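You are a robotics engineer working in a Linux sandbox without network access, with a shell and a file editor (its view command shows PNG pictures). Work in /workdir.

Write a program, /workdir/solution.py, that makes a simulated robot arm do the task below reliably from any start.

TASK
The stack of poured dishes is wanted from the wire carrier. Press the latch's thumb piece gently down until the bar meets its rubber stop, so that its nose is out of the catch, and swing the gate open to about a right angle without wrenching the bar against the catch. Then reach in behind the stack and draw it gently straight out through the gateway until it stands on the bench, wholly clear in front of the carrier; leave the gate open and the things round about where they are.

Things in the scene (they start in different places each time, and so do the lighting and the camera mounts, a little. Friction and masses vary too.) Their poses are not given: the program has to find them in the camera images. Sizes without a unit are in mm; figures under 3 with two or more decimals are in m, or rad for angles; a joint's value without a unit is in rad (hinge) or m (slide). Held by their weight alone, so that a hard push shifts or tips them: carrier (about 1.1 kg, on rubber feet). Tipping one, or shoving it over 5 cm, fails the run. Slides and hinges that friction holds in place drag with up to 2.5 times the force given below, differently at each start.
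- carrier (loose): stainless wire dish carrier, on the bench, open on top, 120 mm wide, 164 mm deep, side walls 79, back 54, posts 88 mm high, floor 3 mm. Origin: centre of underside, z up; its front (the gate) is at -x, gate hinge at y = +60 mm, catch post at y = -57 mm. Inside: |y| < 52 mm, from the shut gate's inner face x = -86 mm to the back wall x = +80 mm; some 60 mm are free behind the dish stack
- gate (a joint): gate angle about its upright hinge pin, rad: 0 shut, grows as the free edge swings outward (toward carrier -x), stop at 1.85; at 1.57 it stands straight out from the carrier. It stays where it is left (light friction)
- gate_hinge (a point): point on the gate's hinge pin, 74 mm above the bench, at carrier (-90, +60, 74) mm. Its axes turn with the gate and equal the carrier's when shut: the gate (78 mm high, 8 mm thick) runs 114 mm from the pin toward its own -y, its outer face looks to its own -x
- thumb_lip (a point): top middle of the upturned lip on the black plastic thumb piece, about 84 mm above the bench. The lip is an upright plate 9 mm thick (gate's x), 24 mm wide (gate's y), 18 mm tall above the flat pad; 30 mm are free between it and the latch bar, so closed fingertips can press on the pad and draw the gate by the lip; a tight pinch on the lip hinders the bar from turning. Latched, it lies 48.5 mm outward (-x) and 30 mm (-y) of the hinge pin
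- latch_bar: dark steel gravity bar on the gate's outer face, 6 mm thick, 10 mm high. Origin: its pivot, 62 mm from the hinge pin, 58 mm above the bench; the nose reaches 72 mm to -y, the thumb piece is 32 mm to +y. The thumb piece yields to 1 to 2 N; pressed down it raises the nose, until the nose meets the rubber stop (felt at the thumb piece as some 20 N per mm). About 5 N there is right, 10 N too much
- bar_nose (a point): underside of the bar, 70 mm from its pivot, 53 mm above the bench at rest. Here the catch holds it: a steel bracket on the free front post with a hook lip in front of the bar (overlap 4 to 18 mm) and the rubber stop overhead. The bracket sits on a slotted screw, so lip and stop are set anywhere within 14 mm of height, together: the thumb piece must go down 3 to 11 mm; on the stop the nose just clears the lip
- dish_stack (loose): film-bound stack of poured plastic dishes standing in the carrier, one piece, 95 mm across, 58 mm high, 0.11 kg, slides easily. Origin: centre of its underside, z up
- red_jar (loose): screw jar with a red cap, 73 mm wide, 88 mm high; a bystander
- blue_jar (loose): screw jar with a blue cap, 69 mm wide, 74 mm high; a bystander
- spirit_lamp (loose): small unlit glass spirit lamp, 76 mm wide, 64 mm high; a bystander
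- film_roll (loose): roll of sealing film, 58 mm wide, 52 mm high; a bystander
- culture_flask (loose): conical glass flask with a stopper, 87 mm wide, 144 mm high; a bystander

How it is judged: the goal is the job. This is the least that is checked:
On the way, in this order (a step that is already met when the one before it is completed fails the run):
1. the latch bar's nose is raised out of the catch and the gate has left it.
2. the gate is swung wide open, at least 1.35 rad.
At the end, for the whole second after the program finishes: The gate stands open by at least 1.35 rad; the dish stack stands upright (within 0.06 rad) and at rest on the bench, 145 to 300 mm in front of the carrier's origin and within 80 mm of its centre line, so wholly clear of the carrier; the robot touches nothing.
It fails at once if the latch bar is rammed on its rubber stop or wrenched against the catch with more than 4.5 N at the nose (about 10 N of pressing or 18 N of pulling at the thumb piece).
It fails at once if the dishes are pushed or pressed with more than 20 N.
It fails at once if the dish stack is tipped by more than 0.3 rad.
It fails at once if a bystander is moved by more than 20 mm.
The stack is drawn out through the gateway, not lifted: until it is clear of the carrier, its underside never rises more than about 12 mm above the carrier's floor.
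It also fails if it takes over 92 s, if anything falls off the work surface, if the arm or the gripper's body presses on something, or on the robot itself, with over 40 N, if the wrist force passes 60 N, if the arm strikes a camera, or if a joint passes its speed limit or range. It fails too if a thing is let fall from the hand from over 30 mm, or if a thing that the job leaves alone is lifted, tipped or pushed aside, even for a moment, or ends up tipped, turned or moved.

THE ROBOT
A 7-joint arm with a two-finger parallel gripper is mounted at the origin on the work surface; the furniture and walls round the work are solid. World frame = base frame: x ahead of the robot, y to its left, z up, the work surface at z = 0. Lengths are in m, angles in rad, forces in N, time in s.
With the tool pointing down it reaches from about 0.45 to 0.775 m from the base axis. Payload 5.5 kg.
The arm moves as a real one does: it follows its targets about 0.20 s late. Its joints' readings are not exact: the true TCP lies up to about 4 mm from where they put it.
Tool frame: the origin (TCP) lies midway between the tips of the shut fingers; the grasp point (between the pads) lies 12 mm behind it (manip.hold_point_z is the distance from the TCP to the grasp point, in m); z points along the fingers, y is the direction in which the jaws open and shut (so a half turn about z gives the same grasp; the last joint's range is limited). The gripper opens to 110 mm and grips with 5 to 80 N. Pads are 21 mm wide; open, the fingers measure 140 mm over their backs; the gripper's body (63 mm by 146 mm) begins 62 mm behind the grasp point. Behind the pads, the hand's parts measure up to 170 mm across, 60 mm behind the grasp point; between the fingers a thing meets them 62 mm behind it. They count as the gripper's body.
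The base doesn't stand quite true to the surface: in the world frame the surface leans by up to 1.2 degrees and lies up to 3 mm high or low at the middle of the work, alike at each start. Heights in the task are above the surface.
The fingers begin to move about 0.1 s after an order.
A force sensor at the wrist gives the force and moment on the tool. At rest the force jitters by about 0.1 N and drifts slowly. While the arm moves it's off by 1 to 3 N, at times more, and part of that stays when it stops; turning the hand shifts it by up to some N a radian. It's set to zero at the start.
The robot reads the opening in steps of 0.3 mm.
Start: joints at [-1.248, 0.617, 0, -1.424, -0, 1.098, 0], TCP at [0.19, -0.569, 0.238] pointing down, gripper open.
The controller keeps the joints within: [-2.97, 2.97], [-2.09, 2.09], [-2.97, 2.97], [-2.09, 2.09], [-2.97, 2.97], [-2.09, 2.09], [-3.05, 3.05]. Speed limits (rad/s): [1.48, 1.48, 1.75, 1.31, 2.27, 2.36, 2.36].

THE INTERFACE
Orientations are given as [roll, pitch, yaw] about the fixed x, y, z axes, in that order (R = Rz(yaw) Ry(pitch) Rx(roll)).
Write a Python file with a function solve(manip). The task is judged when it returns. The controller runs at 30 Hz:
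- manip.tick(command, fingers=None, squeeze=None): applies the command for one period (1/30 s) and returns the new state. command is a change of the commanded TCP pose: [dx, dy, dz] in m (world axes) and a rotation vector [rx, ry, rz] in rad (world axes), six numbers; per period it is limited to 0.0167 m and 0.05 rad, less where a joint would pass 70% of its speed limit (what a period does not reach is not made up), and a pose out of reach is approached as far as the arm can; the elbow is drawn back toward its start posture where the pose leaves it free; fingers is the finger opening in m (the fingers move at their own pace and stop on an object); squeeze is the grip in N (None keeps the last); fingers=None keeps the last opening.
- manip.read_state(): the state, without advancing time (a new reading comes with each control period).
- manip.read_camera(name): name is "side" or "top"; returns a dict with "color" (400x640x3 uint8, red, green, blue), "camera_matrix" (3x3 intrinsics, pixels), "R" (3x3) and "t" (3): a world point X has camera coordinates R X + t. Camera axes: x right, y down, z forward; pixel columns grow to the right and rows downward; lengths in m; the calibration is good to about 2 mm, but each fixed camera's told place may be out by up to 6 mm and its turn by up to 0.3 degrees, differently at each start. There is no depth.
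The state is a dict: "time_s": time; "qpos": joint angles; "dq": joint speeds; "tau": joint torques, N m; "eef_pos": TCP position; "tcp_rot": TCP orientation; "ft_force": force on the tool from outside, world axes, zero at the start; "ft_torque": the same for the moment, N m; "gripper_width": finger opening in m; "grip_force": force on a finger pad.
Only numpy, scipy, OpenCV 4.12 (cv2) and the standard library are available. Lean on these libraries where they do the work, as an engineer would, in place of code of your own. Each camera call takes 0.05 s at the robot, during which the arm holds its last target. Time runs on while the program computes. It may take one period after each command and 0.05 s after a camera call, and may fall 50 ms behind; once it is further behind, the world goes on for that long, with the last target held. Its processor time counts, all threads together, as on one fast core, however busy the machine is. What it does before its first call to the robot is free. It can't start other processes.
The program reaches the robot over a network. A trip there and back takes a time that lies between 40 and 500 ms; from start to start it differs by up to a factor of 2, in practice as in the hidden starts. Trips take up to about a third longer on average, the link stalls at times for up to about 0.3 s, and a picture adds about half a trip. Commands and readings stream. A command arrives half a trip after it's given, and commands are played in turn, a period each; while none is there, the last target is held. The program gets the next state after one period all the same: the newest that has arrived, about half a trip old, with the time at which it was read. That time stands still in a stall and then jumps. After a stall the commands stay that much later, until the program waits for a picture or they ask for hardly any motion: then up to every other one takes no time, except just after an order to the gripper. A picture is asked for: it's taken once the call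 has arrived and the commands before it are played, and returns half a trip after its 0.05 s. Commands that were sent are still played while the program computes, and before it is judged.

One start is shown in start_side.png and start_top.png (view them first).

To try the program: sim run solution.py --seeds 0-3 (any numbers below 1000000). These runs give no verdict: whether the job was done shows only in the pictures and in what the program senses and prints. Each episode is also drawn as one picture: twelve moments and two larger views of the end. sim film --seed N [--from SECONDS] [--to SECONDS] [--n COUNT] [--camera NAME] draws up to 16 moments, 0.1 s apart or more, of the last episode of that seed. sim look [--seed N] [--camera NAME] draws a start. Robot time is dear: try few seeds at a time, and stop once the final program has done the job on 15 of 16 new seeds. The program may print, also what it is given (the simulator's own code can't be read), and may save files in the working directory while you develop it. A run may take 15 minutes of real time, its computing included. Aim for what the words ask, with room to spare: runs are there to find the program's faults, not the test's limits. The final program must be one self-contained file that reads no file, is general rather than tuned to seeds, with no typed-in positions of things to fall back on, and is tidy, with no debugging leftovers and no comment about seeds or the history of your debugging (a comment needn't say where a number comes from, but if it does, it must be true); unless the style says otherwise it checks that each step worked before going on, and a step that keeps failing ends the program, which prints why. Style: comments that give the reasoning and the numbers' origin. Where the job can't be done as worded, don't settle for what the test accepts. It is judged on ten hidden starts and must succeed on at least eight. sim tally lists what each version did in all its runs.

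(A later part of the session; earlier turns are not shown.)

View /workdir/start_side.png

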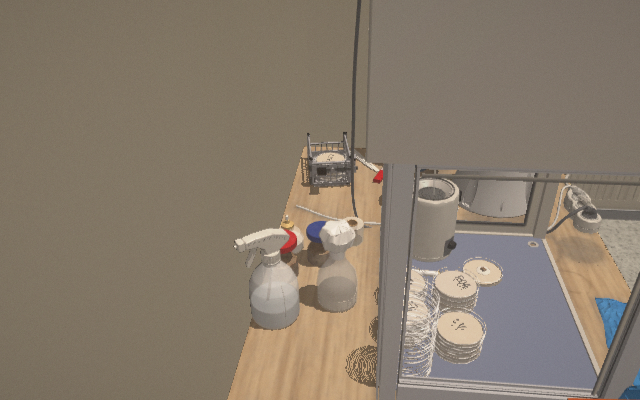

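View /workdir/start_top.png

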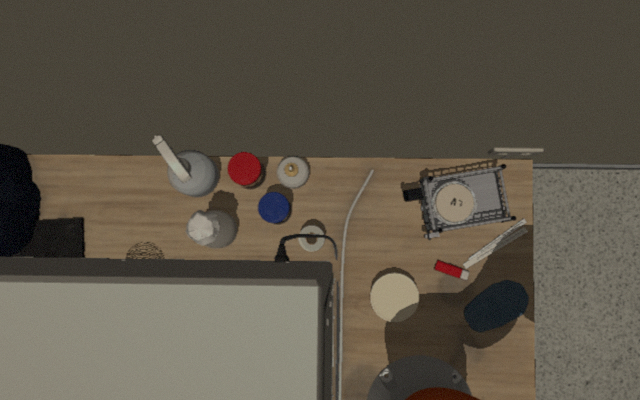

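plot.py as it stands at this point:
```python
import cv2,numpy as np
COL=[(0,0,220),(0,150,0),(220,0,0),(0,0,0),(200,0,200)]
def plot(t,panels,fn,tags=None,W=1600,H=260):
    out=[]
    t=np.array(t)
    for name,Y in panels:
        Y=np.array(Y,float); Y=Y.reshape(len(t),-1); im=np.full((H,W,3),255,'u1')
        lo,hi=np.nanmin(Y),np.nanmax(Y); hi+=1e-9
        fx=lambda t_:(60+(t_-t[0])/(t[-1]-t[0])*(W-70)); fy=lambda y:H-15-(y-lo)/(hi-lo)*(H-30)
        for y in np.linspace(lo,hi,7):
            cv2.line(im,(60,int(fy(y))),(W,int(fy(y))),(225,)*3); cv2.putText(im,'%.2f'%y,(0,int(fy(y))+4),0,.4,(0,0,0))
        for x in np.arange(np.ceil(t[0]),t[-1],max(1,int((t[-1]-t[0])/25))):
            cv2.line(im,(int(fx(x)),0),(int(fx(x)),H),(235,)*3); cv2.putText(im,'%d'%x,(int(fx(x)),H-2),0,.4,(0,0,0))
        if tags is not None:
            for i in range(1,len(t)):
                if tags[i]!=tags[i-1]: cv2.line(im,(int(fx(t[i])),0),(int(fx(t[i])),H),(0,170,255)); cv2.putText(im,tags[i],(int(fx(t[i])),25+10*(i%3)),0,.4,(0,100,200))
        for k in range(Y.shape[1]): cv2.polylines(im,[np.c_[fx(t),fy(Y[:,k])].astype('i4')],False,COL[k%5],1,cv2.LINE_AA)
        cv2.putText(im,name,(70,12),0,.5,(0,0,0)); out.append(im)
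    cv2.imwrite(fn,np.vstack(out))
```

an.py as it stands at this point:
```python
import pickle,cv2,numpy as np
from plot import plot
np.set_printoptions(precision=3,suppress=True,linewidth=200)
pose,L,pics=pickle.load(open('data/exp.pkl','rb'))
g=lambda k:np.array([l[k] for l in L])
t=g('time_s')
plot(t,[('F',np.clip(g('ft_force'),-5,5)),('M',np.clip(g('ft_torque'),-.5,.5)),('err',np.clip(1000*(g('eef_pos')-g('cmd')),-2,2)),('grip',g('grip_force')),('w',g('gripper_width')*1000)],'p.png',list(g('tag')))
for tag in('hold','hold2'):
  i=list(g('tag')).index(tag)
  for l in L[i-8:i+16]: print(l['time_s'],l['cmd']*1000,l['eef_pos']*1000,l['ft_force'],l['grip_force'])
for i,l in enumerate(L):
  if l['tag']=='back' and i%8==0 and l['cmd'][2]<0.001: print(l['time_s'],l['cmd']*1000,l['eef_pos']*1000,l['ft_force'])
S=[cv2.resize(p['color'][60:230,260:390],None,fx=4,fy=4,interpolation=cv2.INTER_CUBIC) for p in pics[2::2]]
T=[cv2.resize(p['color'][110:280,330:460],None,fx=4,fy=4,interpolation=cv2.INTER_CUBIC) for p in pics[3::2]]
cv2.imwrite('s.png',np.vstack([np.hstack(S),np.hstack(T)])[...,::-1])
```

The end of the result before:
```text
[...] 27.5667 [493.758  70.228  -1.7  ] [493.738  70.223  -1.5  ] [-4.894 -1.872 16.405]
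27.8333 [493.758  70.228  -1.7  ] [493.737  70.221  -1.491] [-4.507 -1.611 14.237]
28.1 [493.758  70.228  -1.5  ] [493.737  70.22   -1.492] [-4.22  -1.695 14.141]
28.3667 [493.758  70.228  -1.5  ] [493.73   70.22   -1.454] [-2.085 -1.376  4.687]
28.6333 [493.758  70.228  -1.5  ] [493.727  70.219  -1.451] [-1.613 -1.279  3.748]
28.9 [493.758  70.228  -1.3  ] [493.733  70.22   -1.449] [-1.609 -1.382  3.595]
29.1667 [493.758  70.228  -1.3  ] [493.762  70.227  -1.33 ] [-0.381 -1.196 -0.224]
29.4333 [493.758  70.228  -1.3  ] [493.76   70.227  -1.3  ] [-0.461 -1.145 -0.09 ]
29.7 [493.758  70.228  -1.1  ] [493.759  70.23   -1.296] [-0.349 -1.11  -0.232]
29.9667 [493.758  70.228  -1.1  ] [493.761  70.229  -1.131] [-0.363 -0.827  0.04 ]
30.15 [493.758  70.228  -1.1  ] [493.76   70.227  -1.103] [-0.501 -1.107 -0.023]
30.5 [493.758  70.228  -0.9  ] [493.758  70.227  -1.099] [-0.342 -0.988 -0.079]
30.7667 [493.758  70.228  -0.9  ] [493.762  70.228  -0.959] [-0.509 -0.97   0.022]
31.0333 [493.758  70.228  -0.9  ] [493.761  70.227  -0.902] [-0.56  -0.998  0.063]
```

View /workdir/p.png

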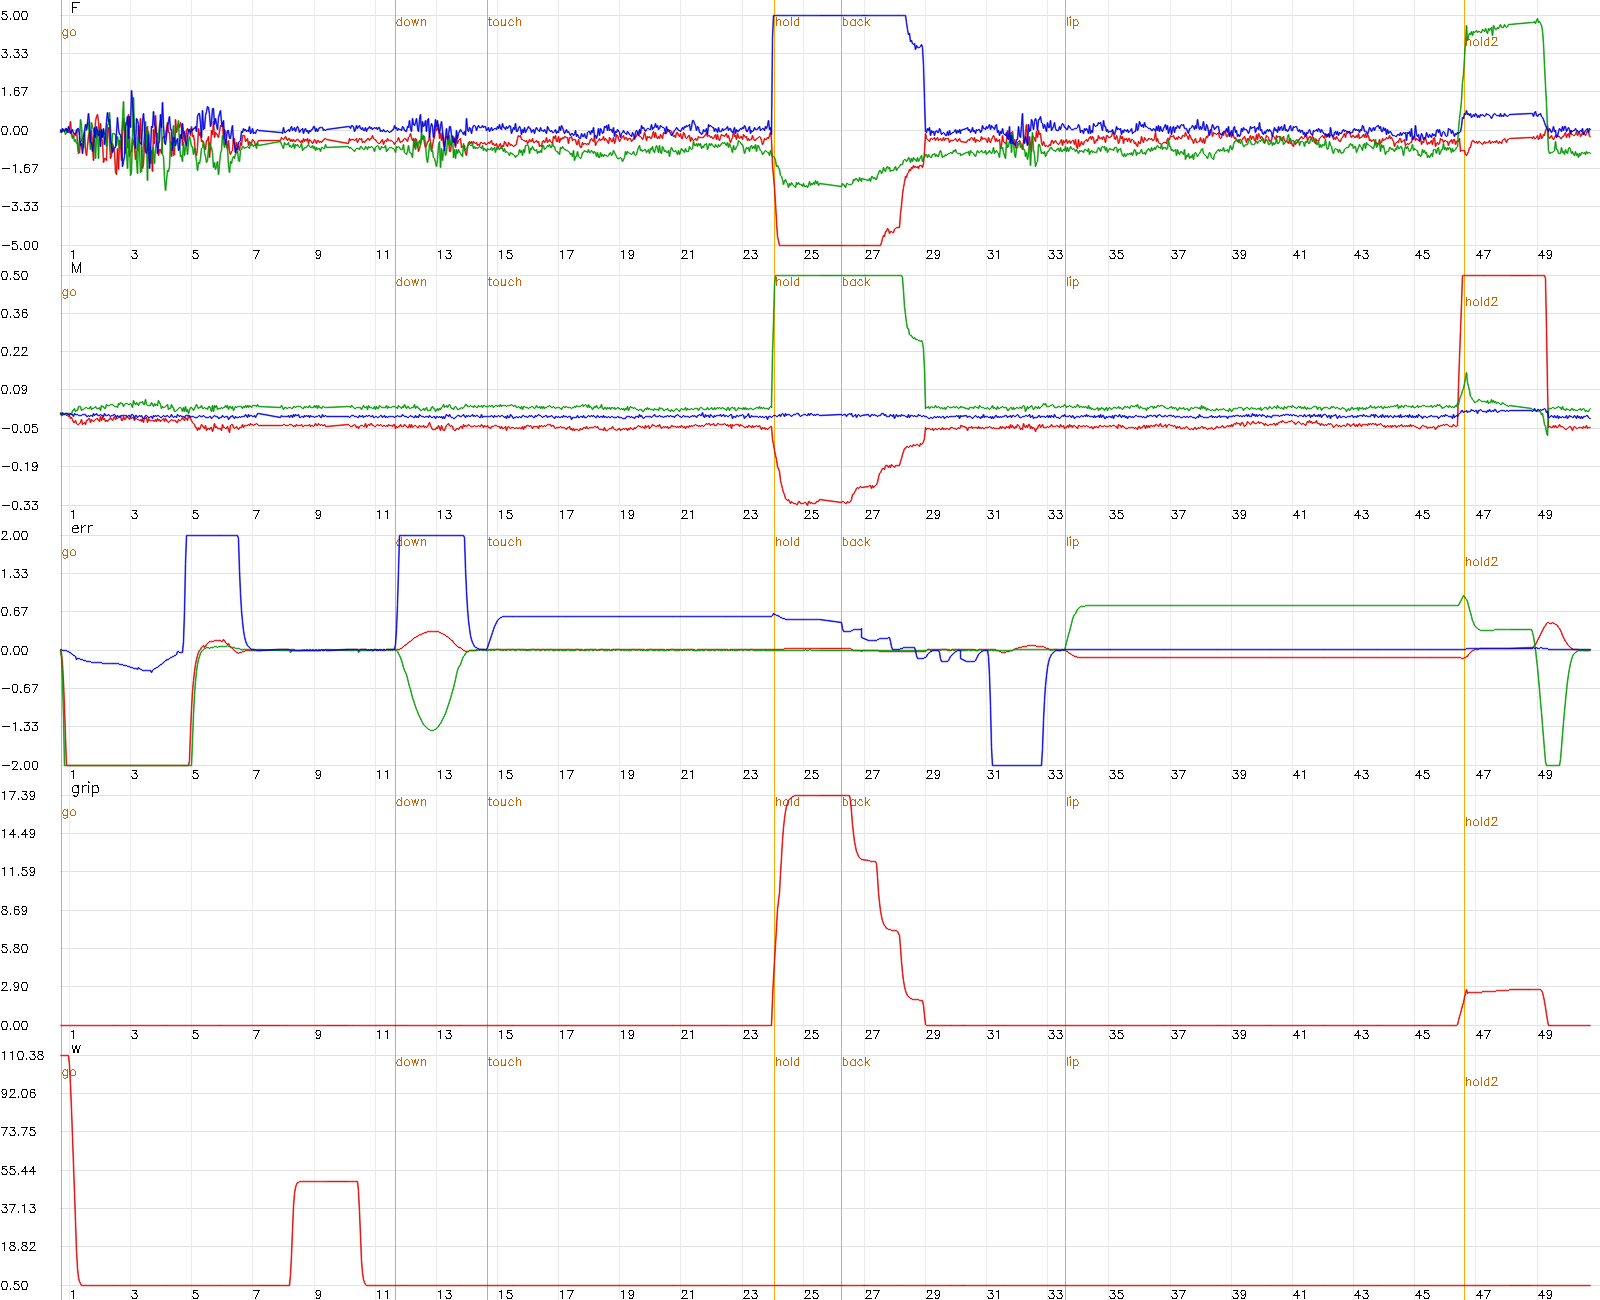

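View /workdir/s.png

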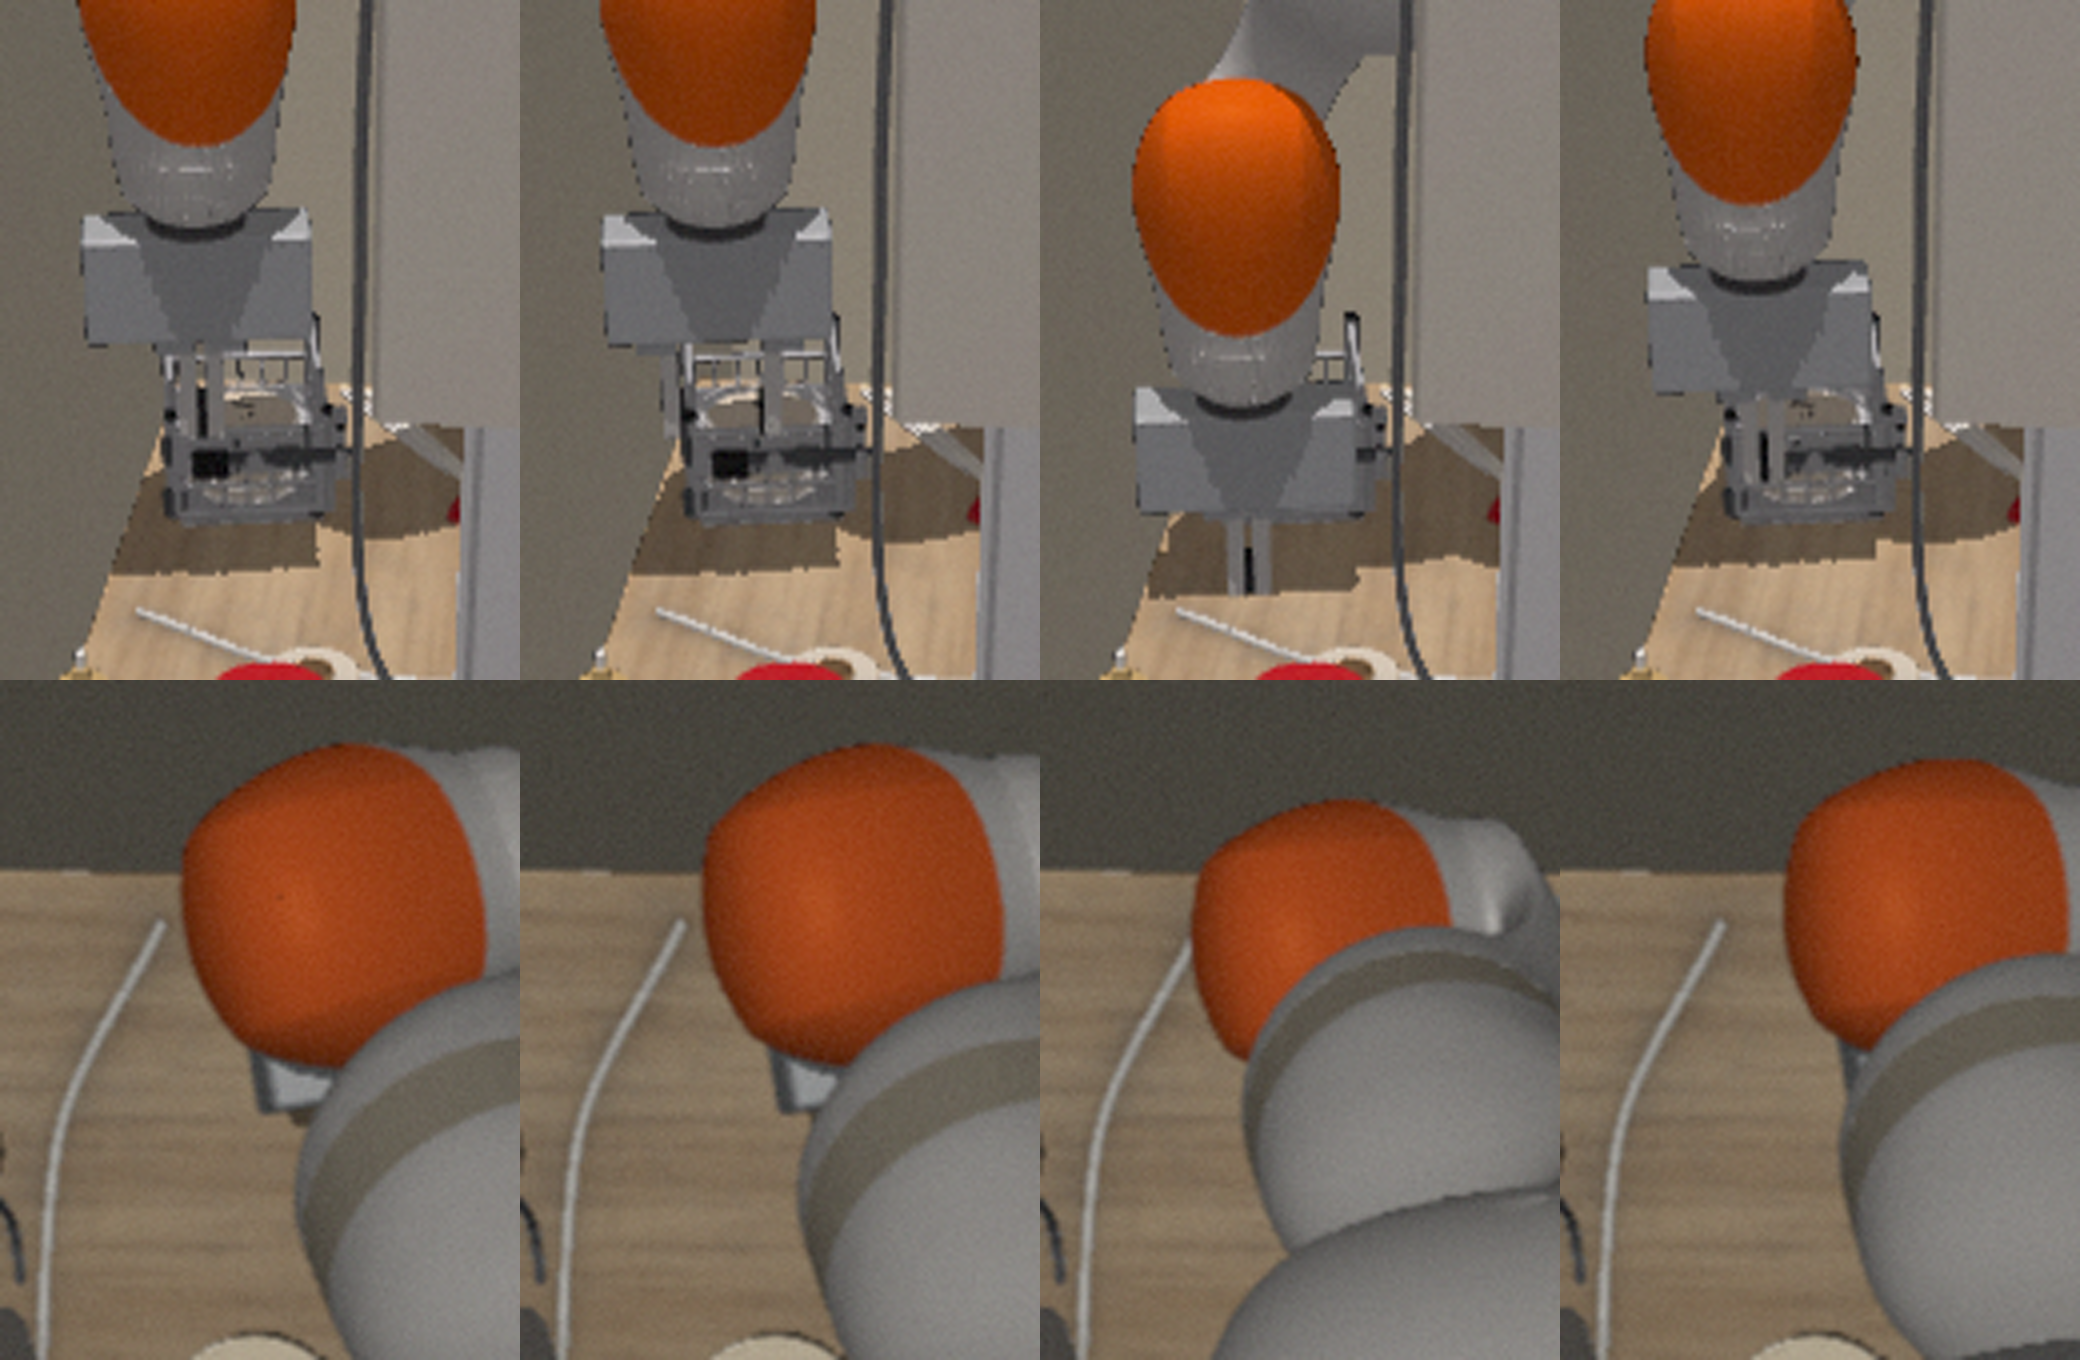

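```bash
cd /workdir; cat > solution.py <<'E'
"""Unlatch the dish carrier's gate, swing it open and draw the dish stack out."""
import cv2
import numpy as np
from scipy import ndimage, optimize
from scipy.spatial.transform import Rotation

DT = 1 / 30
UP = np.array([0.0, 0.0, 1.0])

CAPS = np.array([[x, y, 0.088] for x in (-0.079, 0.079) for y in (-0.057, 0.057)])
HINGE = np.array([-0.090, 0.060, 0.0])
LIP_OUTER, LIP_INNER, LIP_SIDE = -0.053, -0.044, -0.018
PIVOT_Y = -0.062
PAD_Z = 0.066
FINGER_X, FINGER_Y = 0.0105, 0.015
K_ARM, K_STOP = 53e3, 23e3


class Failure(Exception):
    pass


def rot_z(angle):
    return Rotation.from_rotvec(angle * UP)


def wrap(angle):
    return (angle + np.pi) % (2 * np.pi) - np.pi


def ease(u):
    u = np.clip(u, 0, 1)
    return u * u * (3 - 2 * u)


class Frame:
    def __init__(self, origin, yaw):
        self.origin, self.yaw = np.array(origin, float), yaw
        self.axes = rot_z(yaw).as_matrix()

    def world(self, p):
        return np.asarray(p) @ self.axes.T + self.origin

    def local(self, p):
        return (np.asarray(p) - self.origin) @ self.axes

    def gate(self, angle=0.0):
        return Frame(self.world(HINGE), self.yaw - angle)


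def sample(cam, image, points):
    p = (points @ cam["R"].T + cam["t"]) @ cam["camera_matrix"].T
    return ndimage.map_coordinates(image, [p[..., 1] / p[..., 2], p[..., 0] / p[..., 2]], order=1, mode="nearest")


def circle(radius, n):
    a = np.arange(n) * 2 * np.pi / n
    return radius * np.c_[np.cos(a), np.sin(a), 0 * a]


def find_carrier(cam):
    grey = np.log(cam["color"].mean(2, dtype=np.float32) + 8)
    soft = cv2.GaussianBlur(grey, (0, 0), 0.8)
    ring = np.sort([np.roll(soft, np.rint(d[:2]).astype(int), (0, 1)) for d in circle(4, 8)], axis=0)
    spot = np.tanh(np.maximum(ring[2] - soft, 0) / 0.4)
    spot = cv2.GaussianBlur(cv2.dilate(spot, np.ones((3, 3))), (0, 0), 0.7)
    dark = np.tanh(np.maximum(cv2.blur(grey, (31, 31)) - cv2.medianBlur(grey, 5), 0) / 0.6)
    cell = 0.002
    x, y = np.meshgrid(np.arange(0.2, 0.8, cell), np.arange(-0.6, 0.6, cell), indexing="ij")
    spot, dark = (sample(cam, m, np.dstack([x, y, 0 * x + z])) for m, z in ((spot, 0.088), (dark, 0.075)))
    parts = [(spot, c) for c in CAPS] + [(dark, HINGE + [-0.038, -0.030, 0])]
    best = (-1, None)
    for yaw in np.radians(np.arange(0, 360, 1.5)):
        turn = rot_z(yaw)
        score = sum(np.roll(m, -np.rint(turn.apply(p)[:2] / cell).astype(int), (0, 1)) for m, p in parts)
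        i = score.argmax()
        if score.flat[i] > best[0]:
            best = (score.flat[i], [x.flat[i], y.flat[i], yaw])
    discs = CAPS[:, None] + np.r_[circle(0.001, 12), circle(0.0028, 12)]
    frame = lambda v: Frame([v[0], v[1], 0], v[2])
    simplex = best[1] + np.r_[np.zeros((1, 3)), np.diag([0.0015, 0.0015, 0.015])]
    fit = optimize.minimize(lambda v: sample(cam, grey, frame(v).world(discs)).mean(), best[1], method="Nelder-Mead",
                            options=dict(initial_simplex=simplex, xatol=5e-5, fatol=1e-4))
    return frame(fit.x), best[0]


def pointing_down(yaw):
    return Rotation.from_euler("xyz", [np.pi, 0, yaw])


class Arm:
    def __init__(self, manip):
        self.manip = manip
        self.state = manip.read_state()
        self.target = np.array(self.state["eef_pos"])
        self.rot = Rotation.from_euler("xyz", self.state["tcp_rot"])
        self.bias = np.zeros(3)

    @property
    def pos(self):
        return np.asarray(self.state["eef_pos"])

    @property
    def force(self):
        return self.state["ft_force"] - self.bias

    @property
    def tip_load(self):
        return 2 * self.state["grip_force"]

    def step(self, target=None, rot=None, **gripper):
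        target = self.target if target is None else np.array(target)
        rot = self.rot if rot is None else rot
        self.state = self.manip.tick(np.r_[target - self.target, (rot * self.rot.inv()).as_rotvec()], **gripper)
        self.target, self.rot = target, rot

    def follow(self, path, seconds, limit=6.0):
        n = int(np.ceil(seconds / DT))
        for i in range(1, n + 1):
            self.step(*path(ease(i / n)))
            if self.tip_load > limit or np.linalg.norm(self.force) > limit + 6:
                raise Failure("contact")

    def move(self, goal, seconds, rot=None, **kw):
        start, rot0 = self.target, self.rot
        turn = np.zeros(3) if rot is None else (rot * rot0.inv()).as_rotvec()
        self.follow(lambda u: (start + u * (goal - start), Rotation.from_rotvec(u * turn) * rot0), seconds, **kw)

    def settle(self):
        for _ in range(90):
            if np.linalg.norm(self.pos - self.target) < 1e-4:
                return
            self.step()
        raise Failure("the arm does not reach its target")

    def tare(self):
        self.settle()
        readings = []
        for _ in range(6):
            self.step()
            readings.append(self.state["ft_force"])
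        self.bias = np.mean(readings, axis=0)

    def feel(self, direction, reach, lead):
        self.tare()
        start = self.target
        while self.tip_load < 0.2 and -self.force @ direction < 1.5:
            if (self.pos - start) @ direction > reach:
                raise Failure("nothing felt")
            room = lead - (self.target - self.pos) @ direction
            self.step(self.target + direction * np.clip(room, 0, lead * DT / 0.35))
        return self.pos

    def press(self, newtons):
        z = self.pos[2] - (newtons - self.force[2]) / K_STOP - newtons / K_ARM
        self.step(np.r_[self.target[:2], z])


def solve(manip):
    say = lambda *a: print("%.1f" % arm.state["time_s"], *a)
    tag = lambda s: setattr(manip, "tag", s)
    cam = manip.read_camera("top")
    seen, score = find_carrier(cam)
    arm = Arm(manip)
    arm.step(fingers=0.0, squeeze=20)
    gate = seen.gate()
    front = gate.world([LIP_OUTER - FINGER_X - 0.015, -0.030, 0.073])
    az0, az1 = (np.arctan2(p[1], p[0]) for p in (arm.target, front))
    r0, r1 = (np.hypot(*p[:2]) for p in (arm.target, front))
    flip = min((0, np.pi), key=lambda f: abs(wrap(np.pi + az1 - (seen.yaw + f - np.pi / 4))))
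    hand = lambda frame: pointing_down(frame.yaw + flip)
    yaw0, z0 = arm.state["tcp_rot"][2], arm.target[2]
    turn = az1 - az0 - (wrap(np.pi + az1 - seen.yaw - flip) - arm.state["qpos"][6])

    def sweep(u):
        az, r = az0 + u * (az1 - az0), r0 + u * (r1 - r0)
        return [r * np.cos(az), r * np.sin(az), z0 + ease(2 * u - 1) * (0.16 - z0)], pointing_down(yaw0 + u * turn)
    arm.follow(sweep, 3.2)
    arm.move(front, 1.3, hand(gate))
    ex, ey = gate.axes[:, 0], gate.axes[:, 1]
    tag("px")
    hit = arm.feel(ex, 0.032, 0.0009)
    arm.step(arm.target - 0.004 * ex)
    dx = gate.local(hit)[0] - (LIP_OUTER - FINGER_X)
    gate = Frame(gate.origin + dx * ex, gate.yaw)
    side = LIP_SIDE + FINGER_Y + 0.015
    arm.move(gate.world([LIP_OUTER - FINGER_X - 0.005, side, 0.073]), 0.9, limit=12)
    arm.move(gate.world([-0.0485, side, 0.073]), 0.6)
    tag("py")
    hit = arm.feel(-ey, 0.032, 0.0009)
    arm.step(arm.target + 0.004 * ey)
    dy = gate.local(hit)[1] - (LIP_SIDE + FINGER_Y)
    say("dx dy", dx * 1e3, dy * 1e3)
    carrier = Frame(seen.origin + dx * ex + dy * ey, seen.yaw)
    gate = carrier.gate()
    gap = 0.0015
    seat = np.array([LIP_INNER + FINGER_X + gap, PIVOT_Y + 0.030 + FINGER_Y, PAD_Z + 0.008])
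    arm.move(gate.world([-0.029, LIP_SIDE + FINGER_Y + 0.004, seat[2]]), 0.7, limit=12)
    arm.move(gate.world(seat), 0.7)
    tag("pz")
    pad = arm.feel(-UP, 0.016, 0.0014)[2]
    say("pad", pad * 1e3)
    tag("press")
    arm.move(np.r_[arm.target[:2], pad - 0.002], 0.3)
    arm.settle()
    while arm.force[2] < 4.0:
        if pad - arm.pos[2] > 0.013:
            raise Failure("no stop")
        arm.press(5.5)
    say("stop", (pad - arm.pos[2]) * 1e3)
    tag("ease")
    for _ in range(30):
        arm.press(2.8)
    seat[2] = arm.target[2]
    tag("out")
    start = arm.target
    def swing(a0, a1, z0, z1):
        def path(u):
            g = carrier.gate(a0 + u * (a1 - a0))
            return g.world([seat[0], seat[1], z0 + ease(2 * u) * (z1 - z0)]), hand(g)
        return path
    seat[0] -= gap
    arm.move(gate.world(seat), 0.7, limit=8)
    arm.follow(swing(0, 0.25, seat[2], seat[2]), 2.5, limit=8)
    tag("swing")
    arm.follow(swing(0.25, 1.57, seat[2], pad + 0.002), 4.0, limit=8)
    tag("leave")
    gate = carrier.gate(1.57)
    arm.move(gate.world([-0.030, seat[1], pad + 0.002]), 0.5)
    arm.move(arm.target + 0.055 * UP, 0.9)
    floor = pad - PAD_Z
    arm.step(fingers=0.05)
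    arm.move(carrier.world([0.050, 0, 0.125]), 2.2, hand(carrier))
    manip.read_camera("top"); manip.read_camera("side")

    def behind(x):
        p = carrier.world([x, 0, floor + 0.030])
        r = np.hypot(*p[:2])
        tilt = np.arcsin(max(0.43 - r, 0) / 0.284)
        return p, Rotation.from_rotvec(tilt * np.cross(UP, p) / r) * hand(carrier)
    tag("in")
    arm.move(behind(0.05)[0], 2.0, behind(0.05)[1])
    arm.tare()
    tag("draw")
    end = -0.165 + 0.0505
    arm.follow(lambda u: behind(0.05 + u * (end - 0.05)), 7.0)
    tag("away")
    arm.move(arm.target + 0.006 * ex, 0.6)
    arm.move(arm.target + 0.11 * UP, 1.3)
    arm.move(carrier.world([0.050, 0, 0.16]), 1.5, hand(carrier))
    manip.read_camera("top"); manip.read_camera("side")
    say("done", seen.origin, seen.yaw, score)
E
cat > wrap.py <<'E'

import pickle as _pk
class _Rec:
    def __init__(s,m): s.m=m; s.log=[]; s.pics=[]; s.tag=''; s.cmd=np.array(m.read_state()['eef_pos']); s.hold_point_z=m.hold_point_z
    def read_state(s): return s.m.read_state()
    def read_camera(s,n):
        c=s.m.read_camera(n); s.pics.append((n,c)); return c
    def tick(s,c,**k):
        import sys
        f=sys._getframe(1); names=[]
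        while f and f.f_code.co_name not in('solve',): names.append(f.f_code.co_name); f=f.f_back
        st=s.m.tick(c,**k); s.cmd=s.cmd+np.array(c[:3]); s.log.append(dict(st,cmd=s.cmd,tag=s.tag or '/'.join(names[::-1][1:3]))); return st
_solve=solve
def solve(m):
    r=_Rec(m)
    try: _solve(r)
    finally:
        fn='/workdir/data/run_%d.pkl'%int(abs(r.pics[0][1]['t'][0])*1e6)
        _pk.dump((r.log,r.pics),open(fn,'wb')); print(fn)
E
cat > an.py <<'E'
import pickle,cv2,numpy as np,sys,glob,os
from plot import plot
from scipy.spatial.transform import Rotation as R
fn=sys.argv[1] if len(sys.argv)>1 and sys.argv[1]!='-' else max(glob.glob('data/run_*'),key=os.path.getmtime)
L,pics=pickle.load(open(fn,'rb'))
if len(sys.argv)>2: L=[l for l in L if float(sys.argv[2])<=l['time_s']<=float(sys.argv[3])]
g=lambda k:np.array([l[k] for l in L])
t=g('time_s'); yaw=g('tcp_rot')[:,2]
F=R.from_euler('z',-yaw[:,None]).apply(g('ft_force'))
plot(t,[('F hand xyz',F),('2*grip',2*g('grip_force')),('z',np.clip(g('eef_pos')[:,2]*1000,50,80)),('err',np.clip(1000*(g('eef_pos')-g('cmd')),-2,2)),('q4',g('qpos')[:,3])],'p.png',list(g('tag')))
E
cat solution.py wrap.py > dev.py; sim run dev.py --seeds 0; python3 an.py
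```

View /workdir/p.png

```text
seed 0: stopped at 33.00 s: the program stopped with an error, or used up its computing time (33.0 s, 0.05 s of it while the program computed)
  peaks (forces smoothed over 0.04 s; joint_speed as a share of its limit): {'wrist_N': 5.03, 'joint_speed': 0.3}
  printed:
    Traceback (most recent call last):
      File "/workdir/dev.py", line 268, in solve
        try: _solve(r)
             ~~~~~~^^^
      File "/workdir/dev.py", line 205, in solve
        arm.settle()
        ~~~~~~~~~~^^
      File "/workdir/dev.py", line 134, in settle
        raise Failure("the arm does not reach its target")
    program.Failure: the arm does not reach its target
    24.5 dx dy -1.4790510813705027 -4.751347849857767
    29.6 pad 66.10558256696838
    /workdir/data/run_205503.pkl
seed 0 drawn, picture: /workdir/pics/film_12_0.png
1 run
```

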